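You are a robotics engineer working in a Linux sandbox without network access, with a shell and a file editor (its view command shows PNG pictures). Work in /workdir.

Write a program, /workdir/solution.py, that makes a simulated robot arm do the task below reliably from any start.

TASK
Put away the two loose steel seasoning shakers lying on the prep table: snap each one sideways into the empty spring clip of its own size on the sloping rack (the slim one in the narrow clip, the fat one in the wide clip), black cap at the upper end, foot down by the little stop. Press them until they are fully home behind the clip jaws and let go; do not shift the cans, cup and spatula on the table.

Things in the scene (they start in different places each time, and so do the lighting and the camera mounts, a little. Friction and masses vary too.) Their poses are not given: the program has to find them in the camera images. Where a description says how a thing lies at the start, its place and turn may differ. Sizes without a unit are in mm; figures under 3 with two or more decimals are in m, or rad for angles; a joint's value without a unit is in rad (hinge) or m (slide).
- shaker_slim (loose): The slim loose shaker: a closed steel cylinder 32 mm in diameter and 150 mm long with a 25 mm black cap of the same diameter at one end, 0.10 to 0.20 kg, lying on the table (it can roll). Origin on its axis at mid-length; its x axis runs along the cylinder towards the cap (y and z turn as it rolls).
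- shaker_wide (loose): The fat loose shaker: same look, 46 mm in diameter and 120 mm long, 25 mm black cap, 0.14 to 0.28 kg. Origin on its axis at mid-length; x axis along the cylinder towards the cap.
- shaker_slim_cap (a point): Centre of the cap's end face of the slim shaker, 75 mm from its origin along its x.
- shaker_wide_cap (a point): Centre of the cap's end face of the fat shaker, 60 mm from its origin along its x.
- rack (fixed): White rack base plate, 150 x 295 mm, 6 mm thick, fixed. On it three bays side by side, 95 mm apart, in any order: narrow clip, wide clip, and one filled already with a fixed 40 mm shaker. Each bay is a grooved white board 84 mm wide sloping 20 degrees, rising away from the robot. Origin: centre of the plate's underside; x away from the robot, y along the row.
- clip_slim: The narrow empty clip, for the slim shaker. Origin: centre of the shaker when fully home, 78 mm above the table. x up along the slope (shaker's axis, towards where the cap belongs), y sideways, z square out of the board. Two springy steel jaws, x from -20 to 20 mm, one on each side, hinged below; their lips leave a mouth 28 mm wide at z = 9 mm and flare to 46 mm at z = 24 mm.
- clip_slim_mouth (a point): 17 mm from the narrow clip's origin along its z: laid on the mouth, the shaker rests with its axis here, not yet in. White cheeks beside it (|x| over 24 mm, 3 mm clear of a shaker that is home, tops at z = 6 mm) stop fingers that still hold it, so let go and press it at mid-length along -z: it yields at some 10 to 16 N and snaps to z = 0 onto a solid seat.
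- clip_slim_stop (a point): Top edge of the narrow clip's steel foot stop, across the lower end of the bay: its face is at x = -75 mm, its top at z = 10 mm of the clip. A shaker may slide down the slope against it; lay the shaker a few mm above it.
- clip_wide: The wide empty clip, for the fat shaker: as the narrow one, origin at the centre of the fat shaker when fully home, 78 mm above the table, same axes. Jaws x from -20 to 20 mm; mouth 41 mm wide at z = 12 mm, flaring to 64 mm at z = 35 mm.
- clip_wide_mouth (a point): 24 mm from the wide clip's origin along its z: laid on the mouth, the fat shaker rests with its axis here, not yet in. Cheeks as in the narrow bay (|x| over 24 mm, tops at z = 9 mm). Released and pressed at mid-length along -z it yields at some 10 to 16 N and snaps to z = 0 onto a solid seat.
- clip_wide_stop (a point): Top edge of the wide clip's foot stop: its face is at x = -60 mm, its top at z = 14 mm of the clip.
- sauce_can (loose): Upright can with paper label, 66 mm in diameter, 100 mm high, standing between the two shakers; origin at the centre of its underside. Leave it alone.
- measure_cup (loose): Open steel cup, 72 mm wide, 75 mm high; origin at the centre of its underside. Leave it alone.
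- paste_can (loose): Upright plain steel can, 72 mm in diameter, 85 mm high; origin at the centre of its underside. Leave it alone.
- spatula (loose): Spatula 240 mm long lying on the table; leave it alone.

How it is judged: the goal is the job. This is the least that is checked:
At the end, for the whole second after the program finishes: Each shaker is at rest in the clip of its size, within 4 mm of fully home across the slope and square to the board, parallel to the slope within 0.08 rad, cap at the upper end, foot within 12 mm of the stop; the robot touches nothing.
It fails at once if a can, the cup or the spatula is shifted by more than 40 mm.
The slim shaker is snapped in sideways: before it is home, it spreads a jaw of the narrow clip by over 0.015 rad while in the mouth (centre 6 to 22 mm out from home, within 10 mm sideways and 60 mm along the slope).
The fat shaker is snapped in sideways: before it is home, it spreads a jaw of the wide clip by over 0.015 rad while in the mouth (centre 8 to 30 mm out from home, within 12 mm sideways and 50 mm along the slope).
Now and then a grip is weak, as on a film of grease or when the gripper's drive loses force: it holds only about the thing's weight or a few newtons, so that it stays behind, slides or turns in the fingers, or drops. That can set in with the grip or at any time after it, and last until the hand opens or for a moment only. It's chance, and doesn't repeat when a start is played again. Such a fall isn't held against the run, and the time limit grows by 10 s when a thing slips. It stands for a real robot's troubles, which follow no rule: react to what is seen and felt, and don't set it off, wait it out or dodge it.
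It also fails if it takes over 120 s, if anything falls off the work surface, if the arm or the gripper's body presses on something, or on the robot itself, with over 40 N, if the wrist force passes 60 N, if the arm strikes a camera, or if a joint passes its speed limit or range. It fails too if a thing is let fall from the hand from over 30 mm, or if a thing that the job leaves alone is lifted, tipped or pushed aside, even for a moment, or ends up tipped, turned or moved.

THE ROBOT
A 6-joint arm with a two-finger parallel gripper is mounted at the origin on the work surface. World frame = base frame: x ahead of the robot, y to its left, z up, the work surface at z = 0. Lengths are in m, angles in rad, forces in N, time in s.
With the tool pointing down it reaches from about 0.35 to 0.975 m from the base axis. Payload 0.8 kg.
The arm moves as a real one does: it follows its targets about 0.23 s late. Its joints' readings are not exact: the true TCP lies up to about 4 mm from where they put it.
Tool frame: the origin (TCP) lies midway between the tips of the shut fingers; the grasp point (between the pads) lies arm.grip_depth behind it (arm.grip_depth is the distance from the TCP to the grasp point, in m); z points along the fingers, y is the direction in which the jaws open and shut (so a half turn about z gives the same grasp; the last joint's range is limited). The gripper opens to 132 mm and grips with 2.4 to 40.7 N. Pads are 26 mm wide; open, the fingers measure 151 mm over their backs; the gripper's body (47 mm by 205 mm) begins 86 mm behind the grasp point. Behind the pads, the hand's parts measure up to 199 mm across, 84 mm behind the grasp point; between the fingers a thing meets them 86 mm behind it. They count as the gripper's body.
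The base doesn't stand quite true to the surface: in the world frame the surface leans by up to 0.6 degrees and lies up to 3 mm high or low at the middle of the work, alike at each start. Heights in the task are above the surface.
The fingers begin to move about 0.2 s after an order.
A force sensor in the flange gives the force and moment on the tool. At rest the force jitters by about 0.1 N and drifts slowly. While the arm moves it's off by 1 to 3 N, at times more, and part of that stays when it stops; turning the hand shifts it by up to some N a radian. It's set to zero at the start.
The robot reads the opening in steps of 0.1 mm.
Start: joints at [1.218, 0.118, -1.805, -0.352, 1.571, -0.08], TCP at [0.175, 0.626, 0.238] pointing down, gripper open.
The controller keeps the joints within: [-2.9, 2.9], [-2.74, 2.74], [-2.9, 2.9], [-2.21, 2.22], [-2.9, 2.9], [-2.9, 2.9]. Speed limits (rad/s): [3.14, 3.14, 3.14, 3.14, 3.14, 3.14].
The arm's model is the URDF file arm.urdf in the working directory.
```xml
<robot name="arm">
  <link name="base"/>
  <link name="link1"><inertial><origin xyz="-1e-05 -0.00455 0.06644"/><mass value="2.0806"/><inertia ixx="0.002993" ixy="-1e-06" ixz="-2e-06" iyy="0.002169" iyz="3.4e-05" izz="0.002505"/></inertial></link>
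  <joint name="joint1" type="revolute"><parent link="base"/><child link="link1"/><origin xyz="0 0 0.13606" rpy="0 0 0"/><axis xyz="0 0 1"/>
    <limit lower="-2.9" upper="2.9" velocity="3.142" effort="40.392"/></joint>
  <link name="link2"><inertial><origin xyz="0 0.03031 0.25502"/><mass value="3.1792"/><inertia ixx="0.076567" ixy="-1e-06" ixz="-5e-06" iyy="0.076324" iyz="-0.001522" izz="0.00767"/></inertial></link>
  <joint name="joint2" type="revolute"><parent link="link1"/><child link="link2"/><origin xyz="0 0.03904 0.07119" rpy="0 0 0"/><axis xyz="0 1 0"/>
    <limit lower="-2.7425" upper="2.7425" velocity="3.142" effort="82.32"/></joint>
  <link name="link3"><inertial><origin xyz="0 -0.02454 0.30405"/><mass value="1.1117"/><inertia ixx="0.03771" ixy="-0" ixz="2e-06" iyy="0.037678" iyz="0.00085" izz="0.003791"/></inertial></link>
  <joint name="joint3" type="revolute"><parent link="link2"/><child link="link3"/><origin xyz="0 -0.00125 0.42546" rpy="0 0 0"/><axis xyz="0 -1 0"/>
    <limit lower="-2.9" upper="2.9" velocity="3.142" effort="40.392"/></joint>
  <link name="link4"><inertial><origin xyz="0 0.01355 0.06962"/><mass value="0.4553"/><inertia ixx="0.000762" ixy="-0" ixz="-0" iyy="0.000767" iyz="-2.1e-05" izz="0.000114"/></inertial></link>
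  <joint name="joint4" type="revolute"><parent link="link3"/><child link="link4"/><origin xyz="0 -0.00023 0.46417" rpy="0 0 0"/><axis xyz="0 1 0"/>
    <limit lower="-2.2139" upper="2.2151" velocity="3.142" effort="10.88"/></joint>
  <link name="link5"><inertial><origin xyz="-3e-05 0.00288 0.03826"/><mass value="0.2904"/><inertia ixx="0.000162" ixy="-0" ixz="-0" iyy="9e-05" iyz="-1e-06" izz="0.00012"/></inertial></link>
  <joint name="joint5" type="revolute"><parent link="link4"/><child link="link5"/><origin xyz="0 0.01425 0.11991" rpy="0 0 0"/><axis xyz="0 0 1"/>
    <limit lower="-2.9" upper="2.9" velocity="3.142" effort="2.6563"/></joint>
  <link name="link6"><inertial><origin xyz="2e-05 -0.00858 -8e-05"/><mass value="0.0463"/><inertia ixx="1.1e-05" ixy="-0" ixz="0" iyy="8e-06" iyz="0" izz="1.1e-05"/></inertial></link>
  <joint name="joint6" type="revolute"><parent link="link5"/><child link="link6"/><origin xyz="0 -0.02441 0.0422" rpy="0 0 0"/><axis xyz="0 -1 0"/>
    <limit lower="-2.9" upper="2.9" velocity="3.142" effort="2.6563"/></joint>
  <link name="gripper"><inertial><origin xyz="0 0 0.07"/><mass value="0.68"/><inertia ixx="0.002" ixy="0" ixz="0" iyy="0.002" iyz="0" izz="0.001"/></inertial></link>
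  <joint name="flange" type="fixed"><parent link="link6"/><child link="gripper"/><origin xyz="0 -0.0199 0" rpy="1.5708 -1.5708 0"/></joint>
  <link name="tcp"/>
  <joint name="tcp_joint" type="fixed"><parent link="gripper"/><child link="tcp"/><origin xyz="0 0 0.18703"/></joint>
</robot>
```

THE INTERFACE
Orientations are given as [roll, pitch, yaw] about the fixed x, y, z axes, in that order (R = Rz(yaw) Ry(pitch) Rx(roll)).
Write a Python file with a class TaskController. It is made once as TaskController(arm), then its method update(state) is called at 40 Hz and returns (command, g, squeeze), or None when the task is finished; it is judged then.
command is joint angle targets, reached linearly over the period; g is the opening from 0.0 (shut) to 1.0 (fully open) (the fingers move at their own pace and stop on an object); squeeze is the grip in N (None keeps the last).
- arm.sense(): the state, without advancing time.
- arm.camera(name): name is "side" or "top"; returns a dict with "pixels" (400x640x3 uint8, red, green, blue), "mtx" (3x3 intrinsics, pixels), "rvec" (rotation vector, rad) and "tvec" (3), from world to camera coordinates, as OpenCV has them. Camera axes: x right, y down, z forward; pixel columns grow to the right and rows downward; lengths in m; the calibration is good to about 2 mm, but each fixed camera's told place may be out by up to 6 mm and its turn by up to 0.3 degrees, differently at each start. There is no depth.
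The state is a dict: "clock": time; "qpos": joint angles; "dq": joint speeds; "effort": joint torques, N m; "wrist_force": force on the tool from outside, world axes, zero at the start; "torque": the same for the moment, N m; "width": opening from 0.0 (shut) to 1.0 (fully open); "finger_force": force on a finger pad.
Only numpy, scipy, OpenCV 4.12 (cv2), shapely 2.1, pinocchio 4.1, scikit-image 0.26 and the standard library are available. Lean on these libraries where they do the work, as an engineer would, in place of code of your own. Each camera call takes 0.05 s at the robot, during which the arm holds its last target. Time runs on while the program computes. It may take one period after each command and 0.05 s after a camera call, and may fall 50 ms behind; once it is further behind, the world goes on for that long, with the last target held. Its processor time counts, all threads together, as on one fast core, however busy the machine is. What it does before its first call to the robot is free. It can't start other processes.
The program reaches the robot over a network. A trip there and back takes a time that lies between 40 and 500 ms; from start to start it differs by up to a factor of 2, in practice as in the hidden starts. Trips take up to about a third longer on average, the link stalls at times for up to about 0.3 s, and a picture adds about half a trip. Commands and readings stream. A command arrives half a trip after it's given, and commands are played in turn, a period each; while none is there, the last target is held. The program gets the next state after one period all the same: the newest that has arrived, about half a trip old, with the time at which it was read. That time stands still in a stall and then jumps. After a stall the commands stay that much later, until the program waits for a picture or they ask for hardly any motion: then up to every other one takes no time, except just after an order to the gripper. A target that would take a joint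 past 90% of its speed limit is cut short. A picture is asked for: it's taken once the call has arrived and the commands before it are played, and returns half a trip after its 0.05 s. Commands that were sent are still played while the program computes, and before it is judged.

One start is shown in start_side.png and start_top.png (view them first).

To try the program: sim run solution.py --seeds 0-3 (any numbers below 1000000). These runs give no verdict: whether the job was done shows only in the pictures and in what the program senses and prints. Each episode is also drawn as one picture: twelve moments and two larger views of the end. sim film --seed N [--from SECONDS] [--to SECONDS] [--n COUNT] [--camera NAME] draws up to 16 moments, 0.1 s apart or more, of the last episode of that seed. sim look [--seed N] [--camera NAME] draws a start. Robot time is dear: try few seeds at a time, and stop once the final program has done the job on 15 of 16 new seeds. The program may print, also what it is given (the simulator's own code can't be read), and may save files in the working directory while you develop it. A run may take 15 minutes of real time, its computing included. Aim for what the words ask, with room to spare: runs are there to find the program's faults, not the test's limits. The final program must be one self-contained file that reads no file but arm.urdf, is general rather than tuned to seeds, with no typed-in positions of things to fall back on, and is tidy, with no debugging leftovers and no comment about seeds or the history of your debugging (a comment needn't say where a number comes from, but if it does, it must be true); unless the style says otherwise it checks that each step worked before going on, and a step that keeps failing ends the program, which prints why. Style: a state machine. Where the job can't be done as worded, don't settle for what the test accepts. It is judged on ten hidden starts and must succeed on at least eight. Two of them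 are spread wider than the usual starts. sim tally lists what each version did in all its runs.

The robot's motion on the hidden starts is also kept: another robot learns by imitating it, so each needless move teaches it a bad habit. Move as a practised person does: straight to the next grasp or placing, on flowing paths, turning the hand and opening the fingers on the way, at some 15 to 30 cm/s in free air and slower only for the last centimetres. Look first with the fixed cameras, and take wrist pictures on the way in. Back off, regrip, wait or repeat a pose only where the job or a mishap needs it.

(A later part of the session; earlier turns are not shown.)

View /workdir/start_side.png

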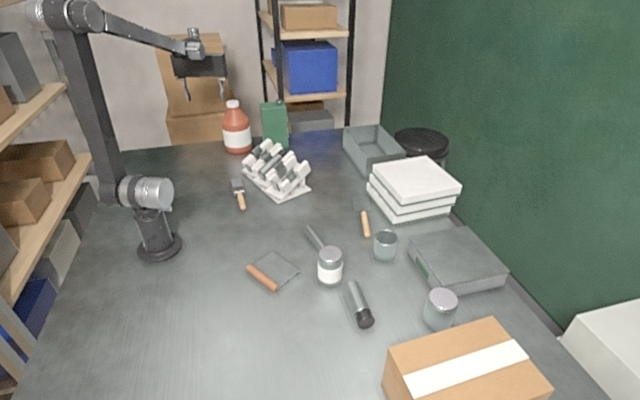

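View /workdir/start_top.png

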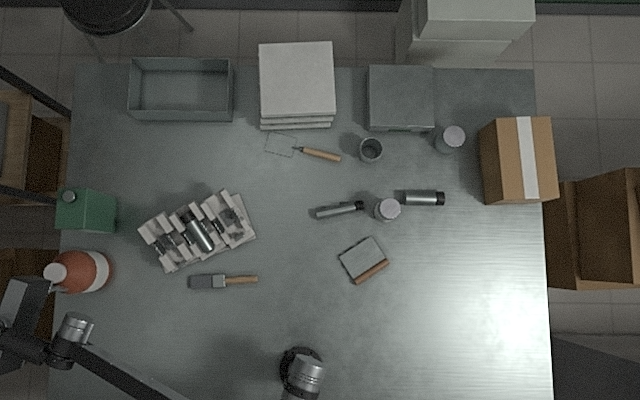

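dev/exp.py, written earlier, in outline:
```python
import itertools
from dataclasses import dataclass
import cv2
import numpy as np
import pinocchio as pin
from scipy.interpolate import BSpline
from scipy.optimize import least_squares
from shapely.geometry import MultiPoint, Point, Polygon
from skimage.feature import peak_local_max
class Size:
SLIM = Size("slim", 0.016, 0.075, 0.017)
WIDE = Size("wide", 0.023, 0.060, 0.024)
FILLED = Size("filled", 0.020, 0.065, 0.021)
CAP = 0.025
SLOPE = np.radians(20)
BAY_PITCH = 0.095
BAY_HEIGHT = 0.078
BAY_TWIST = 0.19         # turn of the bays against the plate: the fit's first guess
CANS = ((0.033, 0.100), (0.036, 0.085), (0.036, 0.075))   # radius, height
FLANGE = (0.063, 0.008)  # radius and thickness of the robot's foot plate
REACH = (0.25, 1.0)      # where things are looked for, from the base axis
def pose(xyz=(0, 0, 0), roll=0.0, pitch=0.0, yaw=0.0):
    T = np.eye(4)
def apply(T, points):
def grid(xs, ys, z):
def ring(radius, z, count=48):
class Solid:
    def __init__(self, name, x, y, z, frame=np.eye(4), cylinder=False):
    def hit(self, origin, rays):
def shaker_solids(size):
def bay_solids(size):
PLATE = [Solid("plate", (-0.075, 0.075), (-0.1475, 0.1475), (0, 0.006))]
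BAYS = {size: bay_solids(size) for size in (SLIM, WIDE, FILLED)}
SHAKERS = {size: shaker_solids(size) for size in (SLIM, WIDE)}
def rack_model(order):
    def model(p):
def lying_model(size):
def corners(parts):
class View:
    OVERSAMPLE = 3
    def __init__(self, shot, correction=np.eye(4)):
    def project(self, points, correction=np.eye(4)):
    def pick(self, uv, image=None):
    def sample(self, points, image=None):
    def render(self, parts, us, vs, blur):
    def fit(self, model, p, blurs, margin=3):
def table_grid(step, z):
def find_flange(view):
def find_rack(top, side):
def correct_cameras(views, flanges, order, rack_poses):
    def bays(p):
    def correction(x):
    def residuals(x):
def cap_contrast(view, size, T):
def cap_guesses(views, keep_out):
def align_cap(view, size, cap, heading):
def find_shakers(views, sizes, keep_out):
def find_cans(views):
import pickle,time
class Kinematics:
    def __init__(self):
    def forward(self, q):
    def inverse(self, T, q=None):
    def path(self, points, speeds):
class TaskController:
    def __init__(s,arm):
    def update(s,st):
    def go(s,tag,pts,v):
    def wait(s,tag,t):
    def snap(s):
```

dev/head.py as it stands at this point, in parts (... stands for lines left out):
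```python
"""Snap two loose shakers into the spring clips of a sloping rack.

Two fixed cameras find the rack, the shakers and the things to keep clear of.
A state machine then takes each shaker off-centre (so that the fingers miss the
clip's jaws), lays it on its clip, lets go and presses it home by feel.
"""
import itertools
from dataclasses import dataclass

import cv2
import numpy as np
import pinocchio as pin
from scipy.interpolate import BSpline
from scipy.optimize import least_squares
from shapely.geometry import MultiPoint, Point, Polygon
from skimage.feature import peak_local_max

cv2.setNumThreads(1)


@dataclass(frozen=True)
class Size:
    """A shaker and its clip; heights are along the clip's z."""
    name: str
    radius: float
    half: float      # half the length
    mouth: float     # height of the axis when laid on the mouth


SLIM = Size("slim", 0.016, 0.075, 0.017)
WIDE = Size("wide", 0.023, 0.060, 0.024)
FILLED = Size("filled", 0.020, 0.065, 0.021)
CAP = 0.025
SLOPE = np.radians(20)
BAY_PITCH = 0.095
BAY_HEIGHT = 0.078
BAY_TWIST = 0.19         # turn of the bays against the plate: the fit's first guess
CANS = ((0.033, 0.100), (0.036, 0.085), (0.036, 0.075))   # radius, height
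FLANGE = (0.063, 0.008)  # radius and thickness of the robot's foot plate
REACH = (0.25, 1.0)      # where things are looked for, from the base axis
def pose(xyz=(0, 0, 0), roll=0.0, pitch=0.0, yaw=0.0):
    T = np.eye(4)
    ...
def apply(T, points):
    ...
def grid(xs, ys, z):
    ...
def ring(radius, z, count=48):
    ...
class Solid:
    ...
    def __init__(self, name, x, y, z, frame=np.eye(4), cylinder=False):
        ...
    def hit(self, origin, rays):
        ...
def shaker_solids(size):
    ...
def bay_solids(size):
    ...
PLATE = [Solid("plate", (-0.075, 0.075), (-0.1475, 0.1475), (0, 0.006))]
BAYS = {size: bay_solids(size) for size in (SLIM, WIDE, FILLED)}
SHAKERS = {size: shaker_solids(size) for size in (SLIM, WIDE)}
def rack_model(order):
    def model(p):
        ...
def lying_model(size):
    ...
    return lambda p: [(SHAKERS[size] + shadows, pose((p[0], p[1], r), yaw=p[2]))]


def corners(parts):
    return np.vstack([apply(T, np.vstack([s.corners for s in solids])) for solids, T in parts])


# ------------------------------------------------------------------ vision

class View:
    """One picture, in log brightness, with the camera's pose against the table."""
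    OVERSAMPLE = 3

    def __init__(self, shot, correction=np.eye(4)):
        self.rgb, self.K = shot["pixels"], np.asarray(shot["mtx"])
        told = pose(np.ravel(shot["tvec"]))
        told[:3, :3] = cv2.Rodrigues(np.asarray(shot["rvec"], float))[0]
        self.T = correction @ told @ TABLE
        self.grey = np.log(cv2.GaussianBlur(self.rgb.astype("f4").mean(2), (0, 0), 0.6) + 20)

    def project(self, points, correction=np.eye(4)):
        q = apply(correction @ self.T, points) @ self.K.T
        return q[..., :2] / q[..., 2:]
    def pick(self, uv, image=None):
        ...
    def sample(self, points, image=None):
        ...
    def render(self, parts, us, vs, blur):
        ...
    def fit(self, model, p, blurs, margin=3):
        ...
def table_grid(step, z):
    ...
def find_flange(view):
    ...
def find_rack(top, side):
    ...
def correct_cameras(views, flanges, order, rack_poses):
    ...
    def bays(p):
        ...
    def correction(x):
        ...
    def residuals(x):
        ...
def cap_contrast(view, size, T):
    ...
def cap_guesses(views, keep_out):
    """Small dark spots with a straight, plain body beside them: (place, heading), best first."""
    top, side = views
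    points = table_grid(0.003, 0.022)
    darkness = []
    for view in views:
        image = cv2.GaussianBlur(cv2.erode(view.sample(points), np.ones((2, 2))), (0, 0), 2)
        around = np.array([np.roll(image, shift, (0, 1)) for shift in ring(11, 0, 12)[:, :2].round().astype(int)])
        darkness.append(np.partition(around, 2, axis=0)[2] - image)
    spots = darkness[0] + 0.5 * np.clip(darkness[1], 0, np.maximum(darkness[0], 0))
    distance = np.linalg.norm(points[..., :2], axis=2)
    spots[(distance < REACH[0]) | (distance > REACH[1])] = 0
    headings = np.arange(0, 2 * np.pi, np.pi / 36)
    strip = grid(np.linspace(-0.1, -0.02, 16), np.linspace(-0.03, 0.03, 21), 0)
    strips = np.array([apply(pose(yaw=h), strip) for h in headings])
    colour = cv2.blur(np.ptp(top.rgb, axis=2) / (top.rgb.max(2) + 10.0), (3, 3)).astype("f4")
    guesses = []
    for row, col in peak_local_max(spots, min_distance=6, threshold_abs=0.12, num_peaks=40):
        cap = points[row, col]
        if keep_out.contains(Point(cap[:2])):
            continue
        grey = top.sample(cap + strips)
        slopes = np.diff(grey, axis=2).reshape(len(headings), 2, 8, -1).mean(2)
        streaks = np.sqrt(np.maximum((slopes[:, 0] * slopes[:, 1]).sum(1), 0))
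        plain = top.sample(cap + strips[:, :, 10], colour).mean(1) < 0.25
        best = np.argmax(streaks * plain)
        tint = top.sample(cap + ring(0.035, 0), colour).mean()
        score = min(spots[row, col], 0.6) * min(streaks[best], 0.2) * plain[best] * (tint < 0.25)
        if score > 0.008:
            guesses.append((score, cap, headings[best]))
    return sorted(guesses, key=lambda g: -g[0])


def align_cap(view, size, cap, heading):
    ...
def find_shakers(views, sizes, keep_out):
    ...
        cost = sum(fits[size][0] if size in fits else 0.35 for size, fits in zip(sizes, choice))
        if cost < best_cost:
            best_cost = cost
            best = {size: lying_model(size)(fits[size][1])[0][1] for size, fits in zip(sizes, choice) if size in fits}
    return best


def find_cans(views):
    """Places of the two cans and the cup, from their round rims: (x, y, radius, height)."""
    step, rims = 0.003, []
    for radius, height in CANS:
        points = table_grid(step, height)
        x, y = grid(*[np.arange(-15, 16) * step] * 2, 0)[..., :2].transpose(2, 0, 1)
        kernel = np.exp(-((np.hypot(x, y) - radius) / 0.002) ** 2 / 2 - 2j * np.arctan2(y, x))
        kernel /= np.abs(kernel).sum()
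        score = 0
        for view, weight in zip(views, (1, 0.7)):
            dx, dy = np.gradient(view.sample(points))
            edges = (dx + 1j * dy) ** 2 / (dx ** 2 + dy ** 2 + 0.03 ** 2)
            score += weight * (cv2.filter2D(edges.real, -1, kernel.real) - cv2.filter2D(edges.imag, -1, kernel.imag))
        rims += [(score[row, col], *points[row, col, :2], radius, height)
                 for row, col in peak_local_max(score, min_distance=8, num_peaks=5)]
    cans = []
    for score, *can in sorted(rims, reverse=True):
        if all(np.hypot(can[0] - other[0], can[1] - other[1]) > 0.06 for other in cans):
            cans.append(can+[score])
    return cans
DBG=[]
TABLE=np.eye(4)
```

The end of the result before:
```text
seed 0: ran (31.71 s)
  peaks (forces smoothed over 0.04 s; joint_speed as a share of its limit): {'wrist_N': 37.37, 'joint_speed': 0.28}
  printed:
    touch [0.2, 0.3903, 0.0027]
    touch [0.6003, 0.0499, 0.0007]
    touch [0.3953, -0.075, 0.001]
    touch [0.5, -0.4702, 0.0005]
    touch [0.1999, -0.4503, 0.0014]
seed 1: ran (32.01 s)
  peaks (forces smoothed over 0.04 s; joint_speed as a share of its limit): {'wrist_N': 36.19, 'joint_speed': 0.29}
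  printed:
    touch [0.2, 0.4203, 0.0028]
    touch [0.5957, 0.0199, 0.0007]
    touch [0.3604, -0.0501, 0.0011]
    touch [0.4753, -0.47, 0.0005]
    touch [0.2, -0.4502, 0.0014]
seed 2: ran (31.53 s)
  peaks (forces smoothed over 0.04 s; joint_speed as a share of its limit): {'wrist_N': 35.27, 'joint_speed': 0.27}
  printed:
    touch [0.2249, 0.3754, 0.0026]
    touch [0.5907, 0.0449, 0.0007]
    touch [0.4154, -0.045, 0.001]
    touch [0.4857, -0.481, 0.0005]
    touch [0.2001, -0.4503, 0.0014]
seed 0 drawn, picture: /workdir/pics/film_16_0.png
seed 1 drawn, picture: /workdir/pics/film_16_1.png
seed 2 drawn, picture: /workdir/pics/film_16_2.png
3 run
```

```bash
cd /workdir; cat > dev/mo.py <<'E'
import pickle,glob,sys,numpy as np
sys.path.insert(0,'dev')
from exp import *
from scipy.signal import lfilter
np.set_printoptions(precision=3,suppress=True,linewidth=220)
K=Kinematics();rows=[]
for f in sorted(glob.glob('data/l*.pkl'))[:4]:
    log,pics,info=pickle.load(open(f,'rb'))
    t=np.array([l[3]['clock'] for l in log]);keep=np.r_[True,np.diff(t)>0];log=[l for l,k in zip(log,keep) if k];t=t[keep]
    A=np.array([K.forward(l[3]['qpos']) for l in log]);M=np.einsum('nji,nj->ni',A[:,:3,:3],[l[3]['torque'] for l in log])
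    v=[]
    for l,a in zip(log,A):
        c=lambda q:apply(K.forward(q),(0,0,-.1));v.append((c(l[3]['qpos']+1e-4*l[3]['dq'])-c(l[3]['qpos']))/1e-4)
    acc=np.gradient(np.array(v),t,axis=0);al=np.einsum('nji,nj->ni',A[:,:3,:3],acc);g=-9.81*A[:,2,:3]
    sm=lambda x:lfilter(np.ones(10)/10,1,x,axis=0)
    tag=np.array([l[0] for l in log]);free=np.isin(tag,['reach','settle','mv','w','shift','shut'])&(np.abs([l[3]['wrist_force'] for l in log]).max(1)<4)
    free=sm(free*1.)>.99
    X=np.c_[sm(g[:,0]),sm(al[:,0]),np.ones(len(t))];y=sm(M[:,1]);c=np.linalg.lstsq(X[free],y[free],rcond=None)[0]
    r=(y-X@c)[free];r2=(y-X[:,0]*.056)[free];print(c,r.std(),abs(r).max(),r2.std(),abs(r2).max())
    if 'carry' in tag:
        for i in np.flatnonzero(np.isin(tag,['grip','carry','hover']))[::6]: print(tag[i],round(t[i],2),round(A[i,2,3],3),X[i,:2],(y-X@c)[i].round(3),(y-X[:,0]*c[0])[i].round(3))
E
python dev/mo.py
```

```text
[ 0.059 -0.059  0.001] 0.011391814468619916 0.08847686535186777 0.0140950532072158 0.09777802024788582
grip 7.05 0.007 [-0.003 -0.001] -0.002 -0.0
grip 7.19 0.007 [-0.002 -0.005] -0.002 -0.0
grip 7.35 0.007 [-0.001 -0.002] 0.001 0.003
grip 7.5 0.007 [-0.001 -0.001] 0.001 0.002
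grip 7.65 0.007 [-0.    -0.005] 0.001 0.002
grip 7.79 0.007 [0.004 0.005] 0.001 0.002
grip 7.96 0.007 [0.008 0.011] -0.006 -0.006
grip 8.09 0.007 [0.008 0.001] -0.013 -0.012
grip 8.25 0.007 [ 0.008 -0.002] -0.011 -0.01
grip 8.4 0.007 [ 0.008 -0.003] -0.013 -0.012
carry 8.55 0.007 [0.008 0.   ] -0.012 -0.011
carry 8.7 0.007 [0.008 0.   ] -0.014 -0.013
carry 8.85 0.007 [ 0.008 -0.004] -0.014 -0.013
carry 9.0 0.007 [ 0.009 -0.023] -0.006 -0.004
carry 9.15 0.01 [ 0.052 -0.015] 0.045 0.047
carry 9.3 0.03 [0.107 0.175] 0.054 0.044
carry 9.44 0.052 [0.102 0.02 ] 0.055 0.055
carry 9.6 0.081 [ 0.1   -0.014] 0.056 0.058
carry 9.75 0.113 [0.09  0.011] 0.057 0.058
carry 9.89 0.14 [0.034 0.226] 0.043 0.03
carry 10.03 0.16 [-0.162  0.016] 0.047 0.047
carry 10.2 0.175 [-0.436  0.036] 0.039 0.038
carry 10.34 0.187 [-0.81  -0.078] 0.032 0.038
carry 10.49 0.191 [-1.23  -0.239] 0.025 0.041
carry 10.65 0.194 [-1.602 -0.141] 0.013 0.023
carry 10.8 0.196 [-1.971 -0.135] 0.003 0.012
carry 10.95 0.2 [-2.375 -0.12 ] -0.008 -0.0
carry 11.11 0.197 [-2.774 -0.119] -0.021 -0.013
carry 11.25 0.186 [-3.101 -0.077] -0.03 -0.024
carry 11.4 0.163 [-3.303 -0.032] -0.038 -0.035
hover 11.55 0.141 [-3.358 -0.04 ] -0.037 -0.034
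hover 11.7 0.124 [-3.355 -0.041] -0.039 -0.036
hover 11.85 0.115 [-3.326  0.05 ] -0.04 -0.042
hover 11.99 0.113 [-3.315  0.094] -0.043 -0.047
hover 12.15 0.113 [-3.337 -0.009] -0.036 -0.034
hover 12.3 0.113 [-3.351 -0.022] -0.036 -0.033
grip 28.36 0.012 [-0.005  0.009] 0.012 0.012
grip 28.58 0.012 [-0.002  0.008] 0.008 0.009
grip 28.72 0.012 [-0.001  0.003] 0.008 0.009
grip 28.88 0.012 [-0.001  0.001] 0.009 0.01
grip 29.02 0.012 [ 0.    -0.011] 0.002 0.004
grip 29.18 0.012 [ 0.    -0.039] 0.006 0.009
grip 29.32 0.012 [-0.     0.003] -0.03 -0.029
grip 29.48 0.012 [0. 0.] -0.039 -0.038
grip 29.62 0.012 [-0.     0.001] -0.038 -0.037
grip 29.76 0.012 [-0.    -0.002] -0.041 -0.04
carry 29.92 0.012 [0.    0.002] -0.041 -0.04
carry 30.06 0.012 [ 0.    -0.012] -0.042 -0.04
carry 30.22 0.012 [0.    0.003] -0.037 -0.036
carry 30.38 0.012 [ 0.011 -0.14 ] 0.036 0.046
carry 30.52 0.021 [ 0.114 -0.01 ] 0.039 0.041
carry 30.68 0.045 [0.194 0.185] -0.082 -0.092
carry 30.82 0.07 [ 0.167 -0.072] -0.064 -0.059
carry 30.98 0.1 [ 0.165 -0.039] -0.071 -0.068
carry 31.11 0.127 [ 0.12  -0.169] -0.066 -0.055
carry 31.28 0.151 [ 0.001 -0.216] -0.063 -0.049
carry 31.42 0.167 [-0.158 -0.105] -0.074 -0.067
carry 31.57 0.18 [-0.342 -0.233] -0.072 -0.058
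carry 31.72 0.186 [-0.431 -0.21 ] -0.08 -0.066
carry 31.88 0.191 [-0.405 -0.043] -0.091 -0.088
carry 32.02 0.194 [-0.296 -0.048] -0.082 -0.078
carry 32.18 0.196 [-0.056 -0.017] -0.073 -0.071
carry 32.35 0.198 [0.314 0.022] -0.063 -0.063
carry 32.57 0.199 [0.79  0.051] -0.047 -0.048
carry 32.72 0.199 [1.469 0.092] -0.021 -0.025
carry 32.87 0.198 [2.042 0.373] -0.017 -0.037
carry 33.02 0.197 [2.425 0.285] 0.002 -0.014
carry 33.17 0.196 [ 2.823 -0.051] 0.039 0.043
carry 33.31 0.184 [3.171 0.15 ] 0.049 0.042
hover 33.48 0.159 [3.32  0.182] 0.045 0.035
hover 33.62 0.14 [ 3.338 -0.006] 0.055 0.057
hover 33.78 0.126 [3.334 0.044] 0.051 0.05
hover 33.92 0.119 [ 3.311 -0.023] 0.049 0.051
hover 34.08 0.117 [ 3.301 -0.041] 0.074 0.078
hover 34.22 0.117 [ 3.306 -0.039] 0.135 0.138
[ 0.06  -0.051  0.005] 0.010545514191248006 0.04139006485212558 0.016262581130034245 0.052090084738776785
[ 0.042 -0.055 -0.011] 0.007148221830923649 0.0453658883411784 0.014902533299759957 0.040919353392708954
[ 0.066 -0.057  0.004] 0.015483752861929267 0.18750450103455257 0.01902186588158658 0.19800958372582367
```

```bash
cd /workdir/dev; python - <<'E'
s=open('head.py').read()
s=s.replace("DBG=[]\nTABLE=np.eye(4)\n","")
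s='\n'.join(l for l in s.split('\n') if 'DBG' not in l)
s=s.replace("correction @ told @ TABLE","correction @ told").replace("One picture, in log brightness, with the camera's pose against the table.","One picture, in log brightness, with the pose of its camera.")
s=s.replace("import itertools\nfrom dataclasses import dataclass\n","import itertools\nfrom collections import Counter, deque\nfrom dataclasses import dataclass\nfrom enum import Enum, auto\n")
s=s.replace("from shapely.geometry import MultiPoint, Point, Polygon\n","from shapely import MultiPoint, Point, distance, points as as_points\n")
s=s.replace("distance = np.linalg.norm(points[..., :2], axis=2)\n    spots[(distance < REACH[0]) | (distance > REACH[1])] = 0","radial = np.linalg.norm(points[..., :2], axis=2)\n    spots[(radial < REACH[0]) | (radial > REACH[1])] = 0")
s=s.replace('''    mouth: float     # height of the axis when laid on the mouth
''','''    mouth: float     # height of the axis when laid on the mouth
    mass: float = 0.0    # the least it may weigh, kg
    depth: float = 0.0   # how far the fingertips reach past its axis
''').replace('0.075, 0.017)','0.075, 0.017, mass=0.10, depth=0.007)').replace('0.060, 0.024)','0.060, 0.024, mass=0.14, depth=0.010)')
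s=s.replace('''from the base axis

''','''from the base axis

PERIOD = 0.025
OPENING = 0.132
SQUEEZE = 40.0
TOOL_LENGTH = 0.187      # flange to fingertips
HAND_MOMENT = 0.059      # the hand's mass times its distance from the force sensor, kg m
WRIST_LIMIT = 2.86       # of the last joint
FAST, EASY, SLOW = 0.3, 0.15, 0.04   # m/s
ACCELERATION = 0.7
TRAVEL_HEIGHT = 0.19
GRIP_OFFSETS = (0.038, -0.048)   # from mid-length, towards the cap or else the foot
LAY_GAP = 0.007          # foot to stop, as laid
MAX_GAP = 0.010          # foot to stop, as accepted
BUMP = 15.0              # N: the hand has run into something
TRIES = 4

''')
s=s.replace("    colour = cv2.blur(np.ptp(top.rgb, axis=2) / (top.rgb.max(2) + 10.0), (3, 3)).astype(\"f4\")\n","").replace("10], colour)","10], top.tint)").replace("ring(0.035, 0), colour)","ring(0.035, 0), top.tint)")
s=s.replace('''(0, 0), 0.6) + 20)
''','''(0, 0), 0.6) + 20)
        red, green, blue = cv2.split(cv2.blur(self.rgb.astype("f4"), (3, 3)))
        most, least = np.maximum(np.maximum(red, green), blue), np.minimum(np.minimum(red, green), blue)
        self.tint = (most - least) / (most + 10)
''')
s=s.replace('''

# ------------------------------------------------------------------ vision''','''

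def footprint(parts):
    """Outline on the table, and height."""
    points = corners(parts)
    return MultiPoint(points[:, :2]).convex_hull, points[:, 2].max()


# ------------------------------------------------------------------ vision''')
s=s.replace('''def find_cans(views):
    """Places of the two cans and the cup, from their round rims: (x, y, radius, height)."""''','''def find_in_clip(top, size, clip):
    """Gap between foot and stop of a shaker that lies in or on its clip, or None if no cap shows."""
    gaps = np.arange(-0.025, 0.04, 0.0005)

    def band(start, end):
        x, y = grid(size.half + np.linspace(start, end, 6), np.linspace(-0.4, 0.4, 5) * size.radius, 0).T[:2]
        points = np.c_[x.ravel(), y.ravel(), np.full(x.size, size.radius)]
        return top.sample(apply(clip, points + gaps[:, None, None] * (1, 0, 0))).mean(1)

    cap = band(-CAP + 0.002, -0.002)
    body, beyond = band(-CAP - 0.01, -CAP - 0.001) - cap, band(0.001, 0.007) - cap
    best = np.argmax(body + beyond)
    return gaps[best] if min(body[best], beyond[best]) > 0.2 else None


def find_cans(views, taken):
    """Footprints of the cans and the cup, from their round rims, outside the outlines taken."""''')
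a=s.index("    cans = []\n")
s=s[:a]+'''    cans = []
    for score, x, y, radius, height in sorted(rims, reverse=True):
        centre = Point(x, y)
        if score > 0.5 and distance(centre, taken + [outline for outline, _ in cans]).min() > 0.8 * radius:
            cans.append((centre.buffer(radius), height + 0.01 * (height < 0.1)))
    return cans[:len(CANS) + 1]


def find_coloured(top):
    """Footprints of coloured things: small ones are taken for tool handles, large ones for boxes."""
    points = table_grid(0.004, 0.005)
    mask = cv2.morphologyEx((top.sample(points, top.tint) > 0.3).astype("u1"), cv2.MORPH_OPEN, np.ones((2, 2)))
    things = []
    for contour in cv2.findContours(mask, cv2.RETR_EXTERNAL, cv2.CHAIN_APPROX_SIMPLE)[0]:
        outline = MultiPoint(points[contour[:, 0, 1], contour[:, 0, 0], :2]).convex_hull
        if outline.area > 2e-4:
            things.append((outline, 0.15 if outline.area > 0.006 else 0.025))
    return things
'''
s=s.replace('''        spots[(''','''        spots[(''')
open('part1.py','w').write(s)
E
cat > part2.py <<'E'


# ------------------------------------------------------------------ motion

class Kinematics:
    def __init__(self):
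        self.model = pin.buildModelFromUrdf("arm.urdf")
        self.data = self.model.createData()
        self.tcp = self.model.getFrameId("tcp")

    def forward(self, q):
        pin.framesForwardKinematics(self.model, self.data, np.asarray(q, float))
        return self.data.oMf[self.tcp].homogeneous

    def solve(self, T, near=None):
        """Joint angles, elbow up, for a tool pose; the last joint is not yet held to its range."""
        if near is None:
            near = np.array([np.arctan2(T[1, 3], T[0, 3]), 0.3, -1.9, -0.6, np.pi / 2, 0])
            turn = self.forward(near)[:3, :3].T @ T[:3, :3]
            near[5] = np.arctan2(turn[1, 0], turn[0, 0])
        q = near.copy()
        for _ in range(50):
            error = pin.log6(pin.SE3(np.linalg.inv(self.forward(q)) @ T)).vector
            if np.abs(error).max() < 1e-6:
                break
            J = pin.computeFrameJacobian(self.model, self.data, q, self.tcp)
            step = np.linalg.solve(J.T @ J + 1e-5 * np.eye(6), J.T @ error)
            q += step / max(1, np.abs(step).max() / 0.4)
        return q

    def inverse(self, T, near=None):
        q = self.solve(T, near)
        q[5] = np.clip(q[5], -WRIST_LIMIT, WRIST_LIMIT)
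        return q

    def track(self, start, waypoints):
        """One target a period along a curve that rounds off the (joint angles, speed) waypoints."""
        controls = np.array([np.r_[start, waypoints[0][1]]] + [np.r_[q, speed] for q, speed in waypoints])
        degree = min(2, len(waypoints))
        spans = len(controls) - degree
        knots = np.r_[[0] * degree, np.arange(spans + 1), [spans] * degree]
        curve = BSpline(knots, controls, degree)(np.linspace(0, spans, 40 * spans + 1))
        q, speed = curve[:, :6], curve[:, 6]
        xyz = np.array([self.forward(angles)[:3, 3] for angles in q])
        steps = np.maximum(np.linalg.norm(np.diff(xyz, axis=0), axis=1),
                           0.16 * np.abs(np.diff(q, axis=0)).max(1)) + 1e-7
        speed[[0, -1]] = 0
        for i, step in enumerate(steps):
            speed[i + 1] = min(speed[i + 1], np.sqrt(speed[i] ** 2 + 2 * ACCELERATION * step))
        for i, step in reversed(list(enumerate(steps))):
            speed[i] = min(speed[i], np.sqrt(speed[i + 1] ** 2 + 2 * ACCELERATION * step))
        times = np.r_[0, np.cumsum(2 * steps / (speed[1:] + speed[:-1]))]
        ticks = np.arange(PERIOD, times[-1] + PERIOD, PERIOD)
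        return deque(np.array([np.interp(ticks, times, joint) for joint in q.T]).T)


def hand_frame(offset, depth, turn):
    """The tool in a shaker's frame, pointing at its axis."""
    return pose((offset, 0, -depth), roll=np.pi, yaw=turn)


@dataclass
class Grasp:
    size: Size
    source: np.ndarray   # where the shaker lies
    offset: float        # of the fingers from mid-length, towards the cap
    turn: float          # 0 or pi: which way round the hand is
    margin: float        # between each open finger and the shaker
    q: np.ndarray
    clearance: float


def clearance(points, obstacles):
    outlines, heights = zip(*obstacles)
    aside = distance(as_points(points[:, :2])[:, None], np.array(outlines))
    return np.hypot(aside, np.maximum(points[:, 2:] - heights, 0)).min()


def plan_grasp(kinematics, size, source, clip, obstacles, q_now):
    """The grasp with room to spare that needs the least wrist turn and can be laid in the clip."""
    obstacles = [o for o in obstacles if o[0].distance(Point(source[:2, 3])) < 0.25] or obstacles[:1]
    body = grid((-0.0235, 0, 0.0235), np.linspace(-0.1025, 0.1025, 11), -0.0955).reshape(-1, 3)
    options = []
    for offset, turn, roll in itertools.product(GRIP_OFFSETS, (0, np.pi), (0, -0.08, 0.08)):
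        hand = hand_frame(offset, size.depth, turn)
        out_of_range = abs(kinematics.solve(clip @ pose((0, 0, size.mouth)) @ hand)[5]) - WRIST_LIMIT
        exact = kinematics.solve(source @ pose(roll=roll) @ hand)
        for wrist in (exact[5], exact[5] - 2 * np.pi * np.sign(exact[5])):
            # Beyond the wrist's range the hand comes in askew, and the fingers turn the shaker.
            q = np.r_[exact[:5], np.clip(wrist, -WRIST_LIMIT, WRIST_LIMIT)]
            skew = abs(wrist - q[5])
            if skew > 0.5:
                continue
            tool = kinematics.forward(q)
            turned = apply(tool @ np.linalg.inv(hand),
                           grid((-size.half, 0, size.half), (-size.radius, size.radius), 0).reshape(-1, 3))
            for margin in (0.018, 0.011):
                back = size.radius + margin + 0.013 * skew + 0.0095
                fingers = [(x, y, z) for x in (-0.013, 0, 0.013) for y in (-back, back) for z in (0, -0.06)]
                points = apply(tool, np.vstack([body, fingers]))
                room = clearance(np.vstack([points, turned]) if skew else points, obstacles)
                cost = (max(out_of_range, 0) + 0.03 * skew + 0.001 * abs(q[5] - q_now[5]) - min(room, 0.012)
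                        + 0.002 * (offset < 0) + 0.002 * (roll != 0) + 0.003 * (margin < 0.015))
                options.append((cost, Grasp(size, source, offset, turn, margin + 0.013 * skew, q, room)))
    return min(options, key=lambda option: option[0])[1]


class Wrist:
    """The force sensor's readings of the last quarter second, less the hand's own moment."""

    def __init__(self, kinematics):
        self.kinematics = kinematics
        self.samples = deque(maxlen=10)
        self.clock = None

    def add(self, state):
        if state["clock"] == self.clock:
            return
        self.clock = state["clock"]
        q, dq = np.asarray(state["qpos"]), np.asarray(state["dq"])
        tool, soon = self.kinematics.forward(q), self.kinematics.forward(q + 1e-4 * dq)
        velocity = (apply(soon, (0, 0, -0.1)) - apply(tool, (0, 0, -0.1))) / 1e-4
        self.samples.append((self.clock, tool[:3, :3], velocity,
                             np.asarray(state["wrist_force"]), tool[:3, 1] @ state["torque"]))

    def force(self):
        return np.mean([sample[3] for sample in self.samples], axis=0)

    def load(self):
        """Gravity as felt in the tool frame, and the moment of what is held about the jaws' axis."""
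        clocks, turns, velocities, _, moments = zip(*self.samples)
        acceleration = (velocities[-1] - velocities[0]) / max(clocks[-1] - clocks[0], PERIOD)
        felt = ((0, 0, -9.81) - acceleration) @ np.mean(turns, axis=0)
        return felt, np.mean(moments) - HAND_MOMENT * felt[0]


class SlipWatch:
    """A shaker held level and off-centre twists the wrist; once it swings down, it no longer does."""

    def __init__(self, wrist, grasp, zero):
        self.wrist, self.grasp, self.zero = wrist, grasp, zero
        self.masses, self.doubts, self.clock = [], 0, None

    def slipped(self, lifted):
        if lifted > 0.025 and self.clock != self.wrist.clock:
            self.clock = self.wrist.clock
            felt, moment = self.wrist.load()
            size, lever = self.grasp.size, self.grasp.offset * np.cos(self.grasp.turn)
            hanging, level = (TOOL_LENGTH - size.depth) * felt[0], lever * felt[2]
            if len(self.masses) < 16 and abs(felt[0]) < 0.6:
                self.masses.append((moment - self.zero) / (hanging + level))
            mass = np.clip(np.median(self.masses or [1.5 * size.mass]), size.mass, 2 * size.mass)
            missing = (mass * (hanging + level) - (moment - self.zero)) * np.sign(level)
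            limit = max(0.55 * mass * abs(level), 0.022) + 0.004 * abs(felt[0])
            self.doubts = self.doubts + 1 if missing > limit else 0
        return self.doubts >= 8


# ----------------------------------------------------------- state machine

class State(Enum):
    SURVEY = auto()      # find the rack, the shakers and what is in the way
    CHOOSE = auto()
    REACH = auto()
    GRIP = auto()
    CARRY = auto()
    LAY = auto()
    RELEASE = auto()
    PRESS = auto()
    WITHDRAW = auto()
    LOOK = auto()        # see where the shakers are now
    STAND_BACK = auto()  # clear the cameras' view after a mishap
    PUT_DOWN = auto()    # return a shaker that has slipped to the table
    HOVER = auto()       # go to a shaker that was seen lying on its clip
    NUDGE = auto()       # push a seated shaker down to its stop
    DONE = auto()
    FAILED = auto()


class TaskController:
    """Each state is a generator: it yields once a period and returns the next state."""

    def __init__(self, arm):
        self.arm = arm
        self.kinematics = Kinematics()
        self.wrist = Wrist(self.kinematics)
        self.reading = None
        self.q = self.last_q = self.start_q = None
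        self.opening = OPENING
        self.track = deque()
        self.corrections, self.clips, self.rack_outline, self.obstacles = [], {}, None, []
        self.lying = {}        # size: pose on the table
        self.gaps = {}         # size: foot-to-stop gap, as seen in the clip
        self.seated = set()    # sizes that were felt to be home
        self.grasp = self.size = None
        self.moment_zero = 0.0
        self.mishaps = Counter()
        self.state, self.step = State.SURVEY, self.survey()

    def update(self, state):
        self.reading = state
        self.wrist.add(state)
        self.last_q = self.q
        while self.state not in (State.DONE, State.FAILED):
            try:
                next(self.step)
                return self.q, self.opening / OPENING, SQUEEZE
            except StopIteration as finished:
                self.enter(finished.value)
        return None

    def enter(self, state):
        self.state = state
        if state not in (State.DONE, State.FAILED):
            self.step = getattr(self, state.name.lower())()

    def retry(self, problem, state):
        """Report a step that did not work and go on in `state`, unless it keeps happening."""
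        self.mishaps[problem] += 1
        if self.mishaps[problem] >= TRIES:
            print(f"Giving up: {problem}, {TRIES} times.")
            return State.FAILED
        print(f"{self.reading['clock']:.1f} s: {problem}")
        return state

    # ---- what is felt

    @property
    def tool(self):
        return self.kinematics.forward(self.reading["qpos"])

    @property
    def target(self):
        return self.kinematics.forward(self.q)

    @property
    def width(self):
        return self.reading["width"] * OPENING

    @property
    def lag(self):
        return np.linalg.norm(self.target[:3, 3] - self.tool[:3, 3])

    def height(self, T):
        """Of a pose's origin, along the z of the clip in use."""
        clip = self.clips[self.size]
        return (T[:3, 3] - clip[:3, 3]) @ clip[:3, 2]

    def push(self, direction):
        """A function that gives how much the force along a direction has grown since now."""
        zero = self.wrist.force()
        return lambda: (self.reading["wrist_force"] - zero) @ direction

    def bump(self):
        """A function that tells whether the hand has run into something since now."""
        zero = self.wrist.force()
        return lambda: np.linalg.norm(self.reading["wrist_force"] - zero) > BUMP

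    def holding(self):
        return abs(self.width - 2 * self.size.radius) < 0.004

    # ---- moves

    def backed(self, q, by):
        """Joint angles with the hand drawn back along the fingers."""
        return self.kinematics.inverse(self.kinematics.forward(q) @ pose((0, 0, -by)), q)

    def over_clip(self, x, z, near):
        """Joint angles with the fingertips at (x, 0, z) of the clip in use, pointing along -z."""
        clip = self.clips[self.size]
        turn = 0 if self.kinematics.forward(near)[:3, 0] @ clip[:3, 0] > 0 else np.pi
        return self.kinematics.inverse(clip @ hand_frame(x, -z, turn), near)

    def way_up(self, height=TRAVEL_HEIGHT):
        """Waypoints that first take the hand straight out of whatever it is in."""
        rise = height - self.target[2, 3]
        return [(self.backed(self.q, 0.3 * rise), EASY), (self.backed(self.q, rise), FAST)] if rise > 0.02 else []

    def plan(self, waypoints):
        self.track = self.kinematics.track(self.q, waypoints)

    def follow(self, until=lambda: False, within=None, lead=np.inf):
        """Play the track, no more than `lead` ahead of the arm, then let the arm come `within` reach.

        Returns True as soon as `until` holds.
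        """
        waited = 0.0
        while (self.track or (within and self.lag > within)) and waited < 2.5:
            if until():
                return True
            if self.track and self.lag < lead:
                self.q, waited = self.track.popleft(), 0.0
            else:
                waited += PERIOD
            yield
        return False

    def wait(self, condition, timeout):
        for _ in range(round(timeout / PERIOD)):
            if condition():
                return True
            yield
        return False

    def brake(self):
        """Leave the track and come to a smooth stop."""
        step = self.track[0] - self.q if self.track else 0 * self.q
        self.track = deque(self.q + np.outer(np.cumsum(np.linspace(1, 0, 8)), step))
        yield from self.follow()

    def relax(self):
        """Leave the track and stop pressing on what the hand has met."""
        self.plan([(self.backed(np.array(self.reading["qpos"]), 0.001), FAST)])
        yield from self.follow()

    def pictures(self):
        return [self.arm.camera(name) for name in ("top", "side")]

    # ---- states

    def survey(self):
        shots = self.pictures()
        self.q = self.start_q = np.array(self.arm.sense()["qpos"])
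        views = [View(shot) for shot in shots]
        rack = find_rack(*views)
        if rack is None:
            yield
            return self.retry("the rack was not found", State.SURVEY)
        self.corrections, rack_pose = correct_cameras(views, [find_flange(view) for view in views], *rack)
        views = [View(*pair) for pair in zip(shots, self.corrections)]
        parts = rack_model(rack[0])(rack_pose)
        self.clips = {size: T for size, (_, T) in zip(rack[0], parts[1:])}
        self.rack_outline = footprint(parts)[0]
        self.lying = find_shakers(views, (SLIM, WIDE), self.rack_outline)
        if len(self.lying) < 2:
            yield
            return self.retry("the two shakers were not found", State.SURVEY)
        taken = [self.rack_outline] + [footprint([(SHAKERS[size], T)])[0] for size, T in self.lying.items()]
        self.obstacles = find_cans(views, taken) + find_coloured(views[0]) + [
            footprint([([solid], T)]) for solids, T in parts for solid in solids
            if solid.name in ("plate", "cheek", "body", "cap")]
        return State.CHOOSE

    def choose(self):
        yield
        for size, gap in self.gaps.items():
            self.size = size
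            if size not in self.seated and gap > -0.003:
                return State.HOVER
            if size not in self.seated:    # its foot is on the stop: take it again, clear of the jaws
                self.lying[size] = self.clips[size] @ pose((gap / 2, 0, size.mouth))
            elif gap > MAX_GAP:
                return self.retry(f"the {size.name} shaker's foot is {gap * 1000:.0f} mm from the stop", State.NUDGE)
        if self.lying:
            here = self.target[:3, 3]
            self.size = min(self.lying, key=lambda size: np.linalg.norm(self.lying[size][:3, 3] - here))
            return State.REACH
        if len(self.gaps) < 2:
            return State.WITHDRAW
        print("Both shakers are home; feet from the stops:",
              ", ".join(f"{size.name} {gap * 1000:.0f} mm" for size, gap in self.gaps.items()))
        return State.DONE

    def reach(self):
        source = self.lying.pop(self.size)
        self.gaps.pop(self.size, None)
        others = [footprint([(SHAKERS[size], T)]) for size, T in self.lying.items()]
        grasp = self.grasp = plan_grasp(self.kinematics, self.size, source, self.clips[self.size],
                                        self.obstacles + others, self.q)
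        care = 1.0 if min(grasp.clearance, grasp.margin - 0.005) > 0.01 else 0.6
        rise = max(TRAVEL_HEIGHT - source[2, 3], 0.1)
        self.plan(self.way_up() + [(self.backed(grasp.q, rise), FAST),
                                   (self.backed(grasp.q, 0.05), care * EASY), (grasp.q, care * SLOW)])
        bumped = self.bump()
        yield from self.follow(lambda: self.target[2, 3] > TRAVEL_HEIGHT - 0.05)
        self.opening = 2 * (self.size.radius + grasp.margin)
        yield from self.follow(lambda: np.linalg.norm(self.target[:3, 3] - source[:3, 3]) < 0.25)
        bumped = self.bump()
        if (yield from self.follow(bumped, within=0.006)):
            yield from self.relax()
            return self.retry(f"the hand met something on its way to the {self.size.name} shaker", State.STAND_BACK)
        return State.GRIP

    def grip(self):
        self.moment_zero = np.clip(self.wrist.load()[1], -0.02, 0.02)
        self.opening = 0.0
        if (yield from self.wait(lambda: self.holding() and self.reading["finger_force"] > SQUEEZE / 2, 1.8)):
            return State.CARRY
        there = self.holding()
        self.opening = 2 * (self.size.radius + self.grasp.margin)
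        yield from self.wait(lambda: self.width > self.opening - 0.003, 2.0)
        if there:
            return self.retry(f"the grip on the {self.size.name} shaker is weak", State.GRIP)
        return self.retry(f"the fingers missed the {self.size.name} shaker", State.STAND_BACK)

    def carry(self):
        size, grasp = self.size, self.grasp
        mouth = self.clips[size] @ pose((LAY_GAP, 0, size.mouth + 0.001))
        laid = self.kinematics.inverse(mouth @ hand_frame(grasp.offset, size.depth, grasp.turn))
        self.plan(self.way_up() + [(self.backed(laid, 0.11), FAST), (self.backed(laid, 0.035), 0.8 * EASY),
                                   (laid, 0.6 * SLOW)])
        watch, bumped, floor = SlipWatch(self.wrist, grasp, self.moment_zero), self.bump(), self.target[2, 3]

        def trouble():
            return (not self.holding() or self.reading["finger_force"] < SQUEEZE / 4
                    or watch.slipped(self.tool[2, 3] - floor) or bumped())

        def arriving():
            return self.target[2, 3] < 0.17 and np.abs(self.q - laid).max() < 0.12

        yield from self.follow(lambda: trouble() or arriving())
        if not trouble():
            return State.LAY
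        yield from self.brake()
        return self.retry(f"the {size.name} shaker slipped", State.PUT_DOWN)

    def lay(self):
        size = self.size
        pushed = self.push(self.clips[size][:3, 2])
        if (yield from self.follow(lambda: pushed() > 6, within=0.003)):
            short = self.height(self.tool) + size.depth - size.mouth
            yield from self.relax()
            if short > 0.007:
                return self.retry(f"the {size.name} shaker caught on the rack", State.PUT_DOWN)
        if not self.holding():
            return self.retry(f"the {size.name} shaker slipped out over its clip", State.STAND_BACK)
        return State.RELEASE

    def release(self):
        size = self.size
        self.opening = 2 * size.radius + 0.016
        if not (yield from self.wait(lambda: self.width > 2 * size.radius + 0.003, 2.0)):
            return self.retry("the fingers did not open", State.RELEASE)
        top, x = size.mouth + size.radius, self.grasp.offset + LAY_GAP
        middle = 0.3 * LAY_GAP
        self.plan([(self.over_clip(x, top, self.q), EASY), (self.over_clip(x, top + 0.018, self.q), EASY),
                   (self.over_clip(middle, top + 0.018, self.q), 0.6 * EASY),
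                   (self.over_clip(middle, top + 0.005, self.q), SLOW)])
        yield from self.follow(lambda: self.height(self.target) > top)
        self.opening = 0.0
        yield from self.follow()
        return State.PRESS

    def press(self):
        size = self.size
        clip = self.clips[size]
        x = apply(np.linalg.inv(clip), self.target[:3, 3])[0]
        self.gaps.pop(size, None)
        if not (yield from self.wait(lambda: self.width < 1.2 * size.radius, 2.0)):
            return self.retry("the fingers did not shut", State.STAND_BACK)
        pushed = self.push(clip[:3, 2])

        def on_seat():
            return pushed() > 6 and abs(self.height(self.tool) - size.radius) < 0.005

        self.plan([(self.over_clip(x, size.radius, self.q), 0.03), (self.over_clip(x, size.radius - 0.007, self.q), 0.006)])
        if not (yield from self.follow(lambda: on_seat() or pushed() > 25, lead=0.014)):
            yield from self.wait(lambda: on_seat() or pushed() > 25, 1.5)
        if not on_seat():
            yield from self.relax()
            return self.retry(f"the {size.name} shaker was not felt to go home", State.STAND_BACK)
        self.seated.add(size)
        return State.CHOOSE

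    def withdraw(self):
        """Lift the hand off the rack and down the slope, so that the caps show from above."""
        self.plan([(self.backed(self.q, 0.03), EASY), (self.backed(self.q, 0.09), FAST),
                   (self.over_clip(-0.05, 0.14, self.q), FAST)])
        yield from self.follow(within=0.04)
        return State.LOOK

    def look(self):
        views = [View(*pair) for pair in zip(self.pictures(), self.corrections)]
        gaps = {size: find_in_clip(views[0], size, self.clips[size]) for size in (SLIM, WIDE)}
        self.gaps = {size: gap for size, gap in gaps.items() if gap is not None}
        loose = [size for size in gaps if size not in self.gaps]
        before, self.lying = self.lying, find_shakers(views, loose, self.rack_outline) if loose else {}
        self.seated -= set(self.lying)
        yield
        for size in loose:
            if size not in self.lying:
                return self.retry(f"the {size.name} shaker is not to be seen", State.STAND_BACK)
        if any(size not in before or np.linalg.norm(T[:3, 3] - before[size][:3, 3]) > 0.004
               for size, T in self.lying.items()):
            self.mishaps["rolling"] += 1
            if self.mishaps["rolling"] < 15:    # look until it is seen to lie still
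                return State.LOOK
        return State.CHOOSE

    def stand_back(self):
        aside = self.start_q.copy()
        aside[5] = self.q[5]
        if not any("not to be seen" in problem for problem in self.mishaps):
            aside[0] = min(self.q[0] + 0.7, aside[0])
        self.plan(self.way_up() + [(aside, FAST)])
        yield from self.follow(within=0.04)
        return State.LOOK

    def put_down(self):
        """Take the shaker back, and trail its low end on the table so that it ends up lying."""
        size, grasp = self.size, self.grasp
        length = size.half + abs(grasp.offset)
        tool = self.kinematics.forward(grasp.q)
        trail = -np.sign(grasp.offset) * np.cos(grasp.turn)

        def above(x, z):
            return self.kinematics.inverse(tool @ pose((trail * x, 0, -z)), grasp.q)

        near = np.linalg.norm(self.target[:2, 3] - tool[:2, 3]) < 0.1
        way = [] if near else self.way_up(0.25) + [(above(length, 0.25), FAST)]
        self.plan(way + [(above(length, length + 0.01), 0.5 * EASY), (above(0.3 * length, 0.75 * length), 0.4 * EASY),
                         (above(0, 0.3 * length), 0.4 * EASY), (above(0, 0.004), SLOW)])
        bumped = self.bump()
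        if (yield from self.follow(lambda: bumped() or self.width < size.radius, within=0.004)):
            yield from self.relax() if bumped() else self.brake()
        if self.width > size.radius:
            self.opening = 2 * (size.radius + grasp.margin)
            yield from self.wait(lambda: self.width > self.opening - 0.003, 2.0)
        return State.STAND_BACK

    def go_over(self, x, z):
        """Bring the shut fingers down to (x, 0, z) of the clip in use."""
        options = [self.kinematics.solve(self.clips[self.size] @ hand_frame(x, -z, turn)) for turn in (0, np.pi)]
        q = min(options, key=lambda q: abs(q[5]))
        self.opening = 0.0
        self.plan(self.way_up() + [(self.backed(q, 0.1), FAST), (self.backed(q, 0.03), 0.6 * EASY), (q, 0.6 * SLOW)])
        return (yield from self.follow(self.bump(), within=0.004))

    def hover(self):
        size = self.size
        if (yield from self.go_over(min(self.gaps[size], 0.012), size.mouth + size.radius + 0.008)):
            yield from self.relax()
            return self.retry(f"the {size.name} shaker lies askew on its clip", State.STAND_BACK)
        return State.PRESS

    def nudge(self):
        size = self.size
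        touch = size.half + 0.013
        if not (yield from self.go_over(touch + self.gaps.pop(size) + 0.008, 0.0)):
            pushed = self.push(self.clips[size][:3, 0])
            self.plan([(self.over_clip(touch, 0.0, self.q), 0.02)])
            yield from self.follow(lambda: pushed() > 25, within=0.002, lead=0.012)
        yield from self.relax()
        return State.CHOOSE
E
cat > part3.py <<'E'


import pickle,time,os
_T=TaskController
class TaskController(_T):
    def __init__(s,arm):
        super().__init__(arm);s.log=[];s.pics=[];s.ev=[];s.id=time.time_ns();s.peak={}
    def pictures(s):
        d=super().pictures();s.pics.append((s.state.name,s.reading,d));return d
    def enter(s,state):
        s.ev.append('%s@%.1f'%(state.name,s.reading['clock']))
        if state is State.GRIP:
            g=s.grasp;s.ev.append('[%s off%.0f m%.0f clr%.0f q6 %.2f]'%(g.size.name,g.offset*1e3,g.margin*1e3,g.clearance*1e3,g.q[5]))
        if state is State.CHOOSE and s.state is State.PRESS: s.ev.append('[seat %.1f]'%((s.height(s.tool)-s.size.radius)*1e3))
        super().enter(state)
    def inject(s,r): return r
    def update(s,st):
        try: r=super().update(st)
        except Exception:
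            import traceback;traceback.print_exc();print(traceback.format_exc());r=None
        if r is None:
            print(s.id,' '.join(s.ev));print({k:round(v) for k,v in s.peak.items() if v>6})
            pickle.dump((s.log,s.pics,dict(C=s.corrections,clips={k.name:v for k,v in s.clips.items()})),open('data/r%d.pkl'%s.id,'wb'));return None
        r=s.inject(r)
        s.peak[s.state.name]=max(s.peak.get(s.state.name,0),float(np.linalg.norm(st['wrist_force'])))
        g=s.grasp;s.log.append((s.state.name,s.q.copy(),r[1],st,s.size and s.size.name,g and (g.source,g.offset,g.turn),s.wrist.load()));return r
E
cat > mk.sh <<'E'
cd /workdir; cat dev/part1.py dev/part2.py > solution.py; cat solution.py dev/part3.py > dev/logged.py
E
sh mk.sh; cd ..; sim run dev/logged.py --seeds 0-3
```

```text
seed 0: ran (36.01 s, 2.66 s of it while the program computed)
  peaks (forces smoothed over 0.04 s; joint_speed as a share of its limit): {'wrist_N': 16.15, 'joint_speed': 0.6}
  printed:
    29.1 s: the wide shaker is not to be seen
    32.4 s: the wide shaker is not to be seen
    33.5 s: the wide shaker is not to be seen
    Giving up: the wide shaker is not to be seen, 4 times.
    1799214992980921011 CHOOSE@0.0 REACH@2.1 GRIP@6.2 [slim off38 m18 clr125 q6 1.64] CARRY@6.9 LAY@9.0 RELEASE@10.1 PRESS@11.4 CHOOSE@12.9 [seat 0.1] REACH@12.9 GRIP@17.4 [wide off38 m18 clr85 q6 0.96] CARRY@18.0 LAY@22.0 RELEASE@23.1 PRESS@24.5 CHOOSE@26.6 [seat -0.2] WITHDRAW@26.6 LOOK@27.9 STAND_BACK@29.1 LOOK@31.4 STAND_BACK@32.4 LOOK@32.4 STAND_BACK@33.5 LOOK@33.5 FAILED@34.5
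    {'CHOOSE': 16, 'REACH': 18, 'GRIP': 13, 'CARRY': 15, 'LAY': 9, 'RELEASE': 7, 'PRESS': 12, 'WITHDRAW': 17, 'LOOK': 7, 'STAND_BACK': 7}
seed 1: ran (38.3 s, 1.98 s of it while the program computed)
  peaks (forces smoothed over 0.04 s; joint_speed as a share of its limit): {'wrist_N': 16.48, 'joint_speed': 0.26}
  printed:
    30.3 s: the slim shaker is not to be seen
    34.2 s: the slim shaker is not to be seen
    35.5 s: the slim shaker is not to be seen
    Giving up: the slim shaker is not to be seen, 4 times.
    1799214992980618327 CHOOSE@0.0 REACH@1.8 GRIP@6.4 [wide off38 m18 clr16 q6 -1.29] CARRY@7.2 LAY@9.7 RELEASE@10.9 PRESS@12.4 CHOOSE@14.6 [seat -0.4] REACH@14.7 GRIP@19.3 [slim off38 m18 clr20 q6 0.77] CARRY@20.0 LAY@23.5 RELEASE@24.7 PRESS@26.1 CHOOSE@27.8 [seat 0.1] WITHDRAW@27.8 LOOK@29.0 STAND_BACK@30.3 LOOK@32.9 STAND_BACK@34.2 LOOK@34.2 STAND_BACK@35.5 LOOK@35.5 FAILED@36.7
    {'CHOOSE': 9, 'REACH': 17, 'GRIP': 9, 'CARRY': 10, 'LAY': 6, 'PRESS': 12, 'WITHDRAW': 18}
seed 2: ran (32.61 s, 1.25 s of it while the program computed)
  peaks (forces smoothed over 0.04 s; joint_speed as a share of its limit): {'wrist_N': 14.12, 'joint_speed': 0.52}
  printed:
    Both shakers are home; feet from the stops: slim 1 mm, wide 1 mm
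    1799214992982661417 CHOOSE@0.0 REACH@1.9 GRIP@6.7 [slim off38 m18 clr47 q6 -0.45] CARRY@7.3 LAY@9.9 RELEASE@11.0 PRESS@12.4 CHOOSE@14.0 [seat -0.8] REACH@14.0 GRIP@18.5 [wide off38 m21 clr16 q6 2.86] CARRY@19.2 LAY@22.4 RELEASE@25.7 PRESS@27.1 CHOOSE@29.1 [seat -0.2] WITHDRAW@29.1 LOOK@30.3 CHOOSE@31.0 DONE@31.1
    {'CHOOSE': 9, 'REACH': 19, 'LAY': 8, 'RELEASE': 7, 'PRESS': 10, 'WITHDRAW': 16}
seed 3: ran (33.11 s, 1.18 s of it while the program computed)
  peaks (forces smoothed over 0.04 s; joint_speed as a share of its limit): {'wrist_N': 18.33, 'joint_speed': 0.52}
  printed:
    Both shakers are home; feet from the stops: slim 2 mm, wide 2 mm
    1799214992980121289 CHOOSE@0.0 REACH@2.1 GRIP@6.9 [wide off38 m18 clr36 q6 -2.31] CARRY@7.7 LAY@10.2 RELEASE@11.3 PRESS@12.9 CHOOSE@15.2 [seat -0.8] REACH@15.2 GRIP@19.7 [slim off38 m18 clr81 q6 1.24] CARRY@20.5 LAY@24.6 RELEASE@25.8 PRESS@27.3 CHOOSE@29.1 [seat -0.6] WITHDRAW@29.1 LOOK@30.4 CHOOSE@31.5 DONE@31.5
    {'CHOOSE': 9, 'REACH': 21, 'PRESS': 10, 'WITHDRAW': 26}
seed 0 drawn, picture: /workdir/pics/film_20_0.png
seed 1 drawn, picture: /workdir/pics/film_20_1.png
seed 2 drawn, picture: /workdir/pics/film_20_2.png
seed 3 drawn, picture: /workdir/pics/film_20_3.png
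4 run
```

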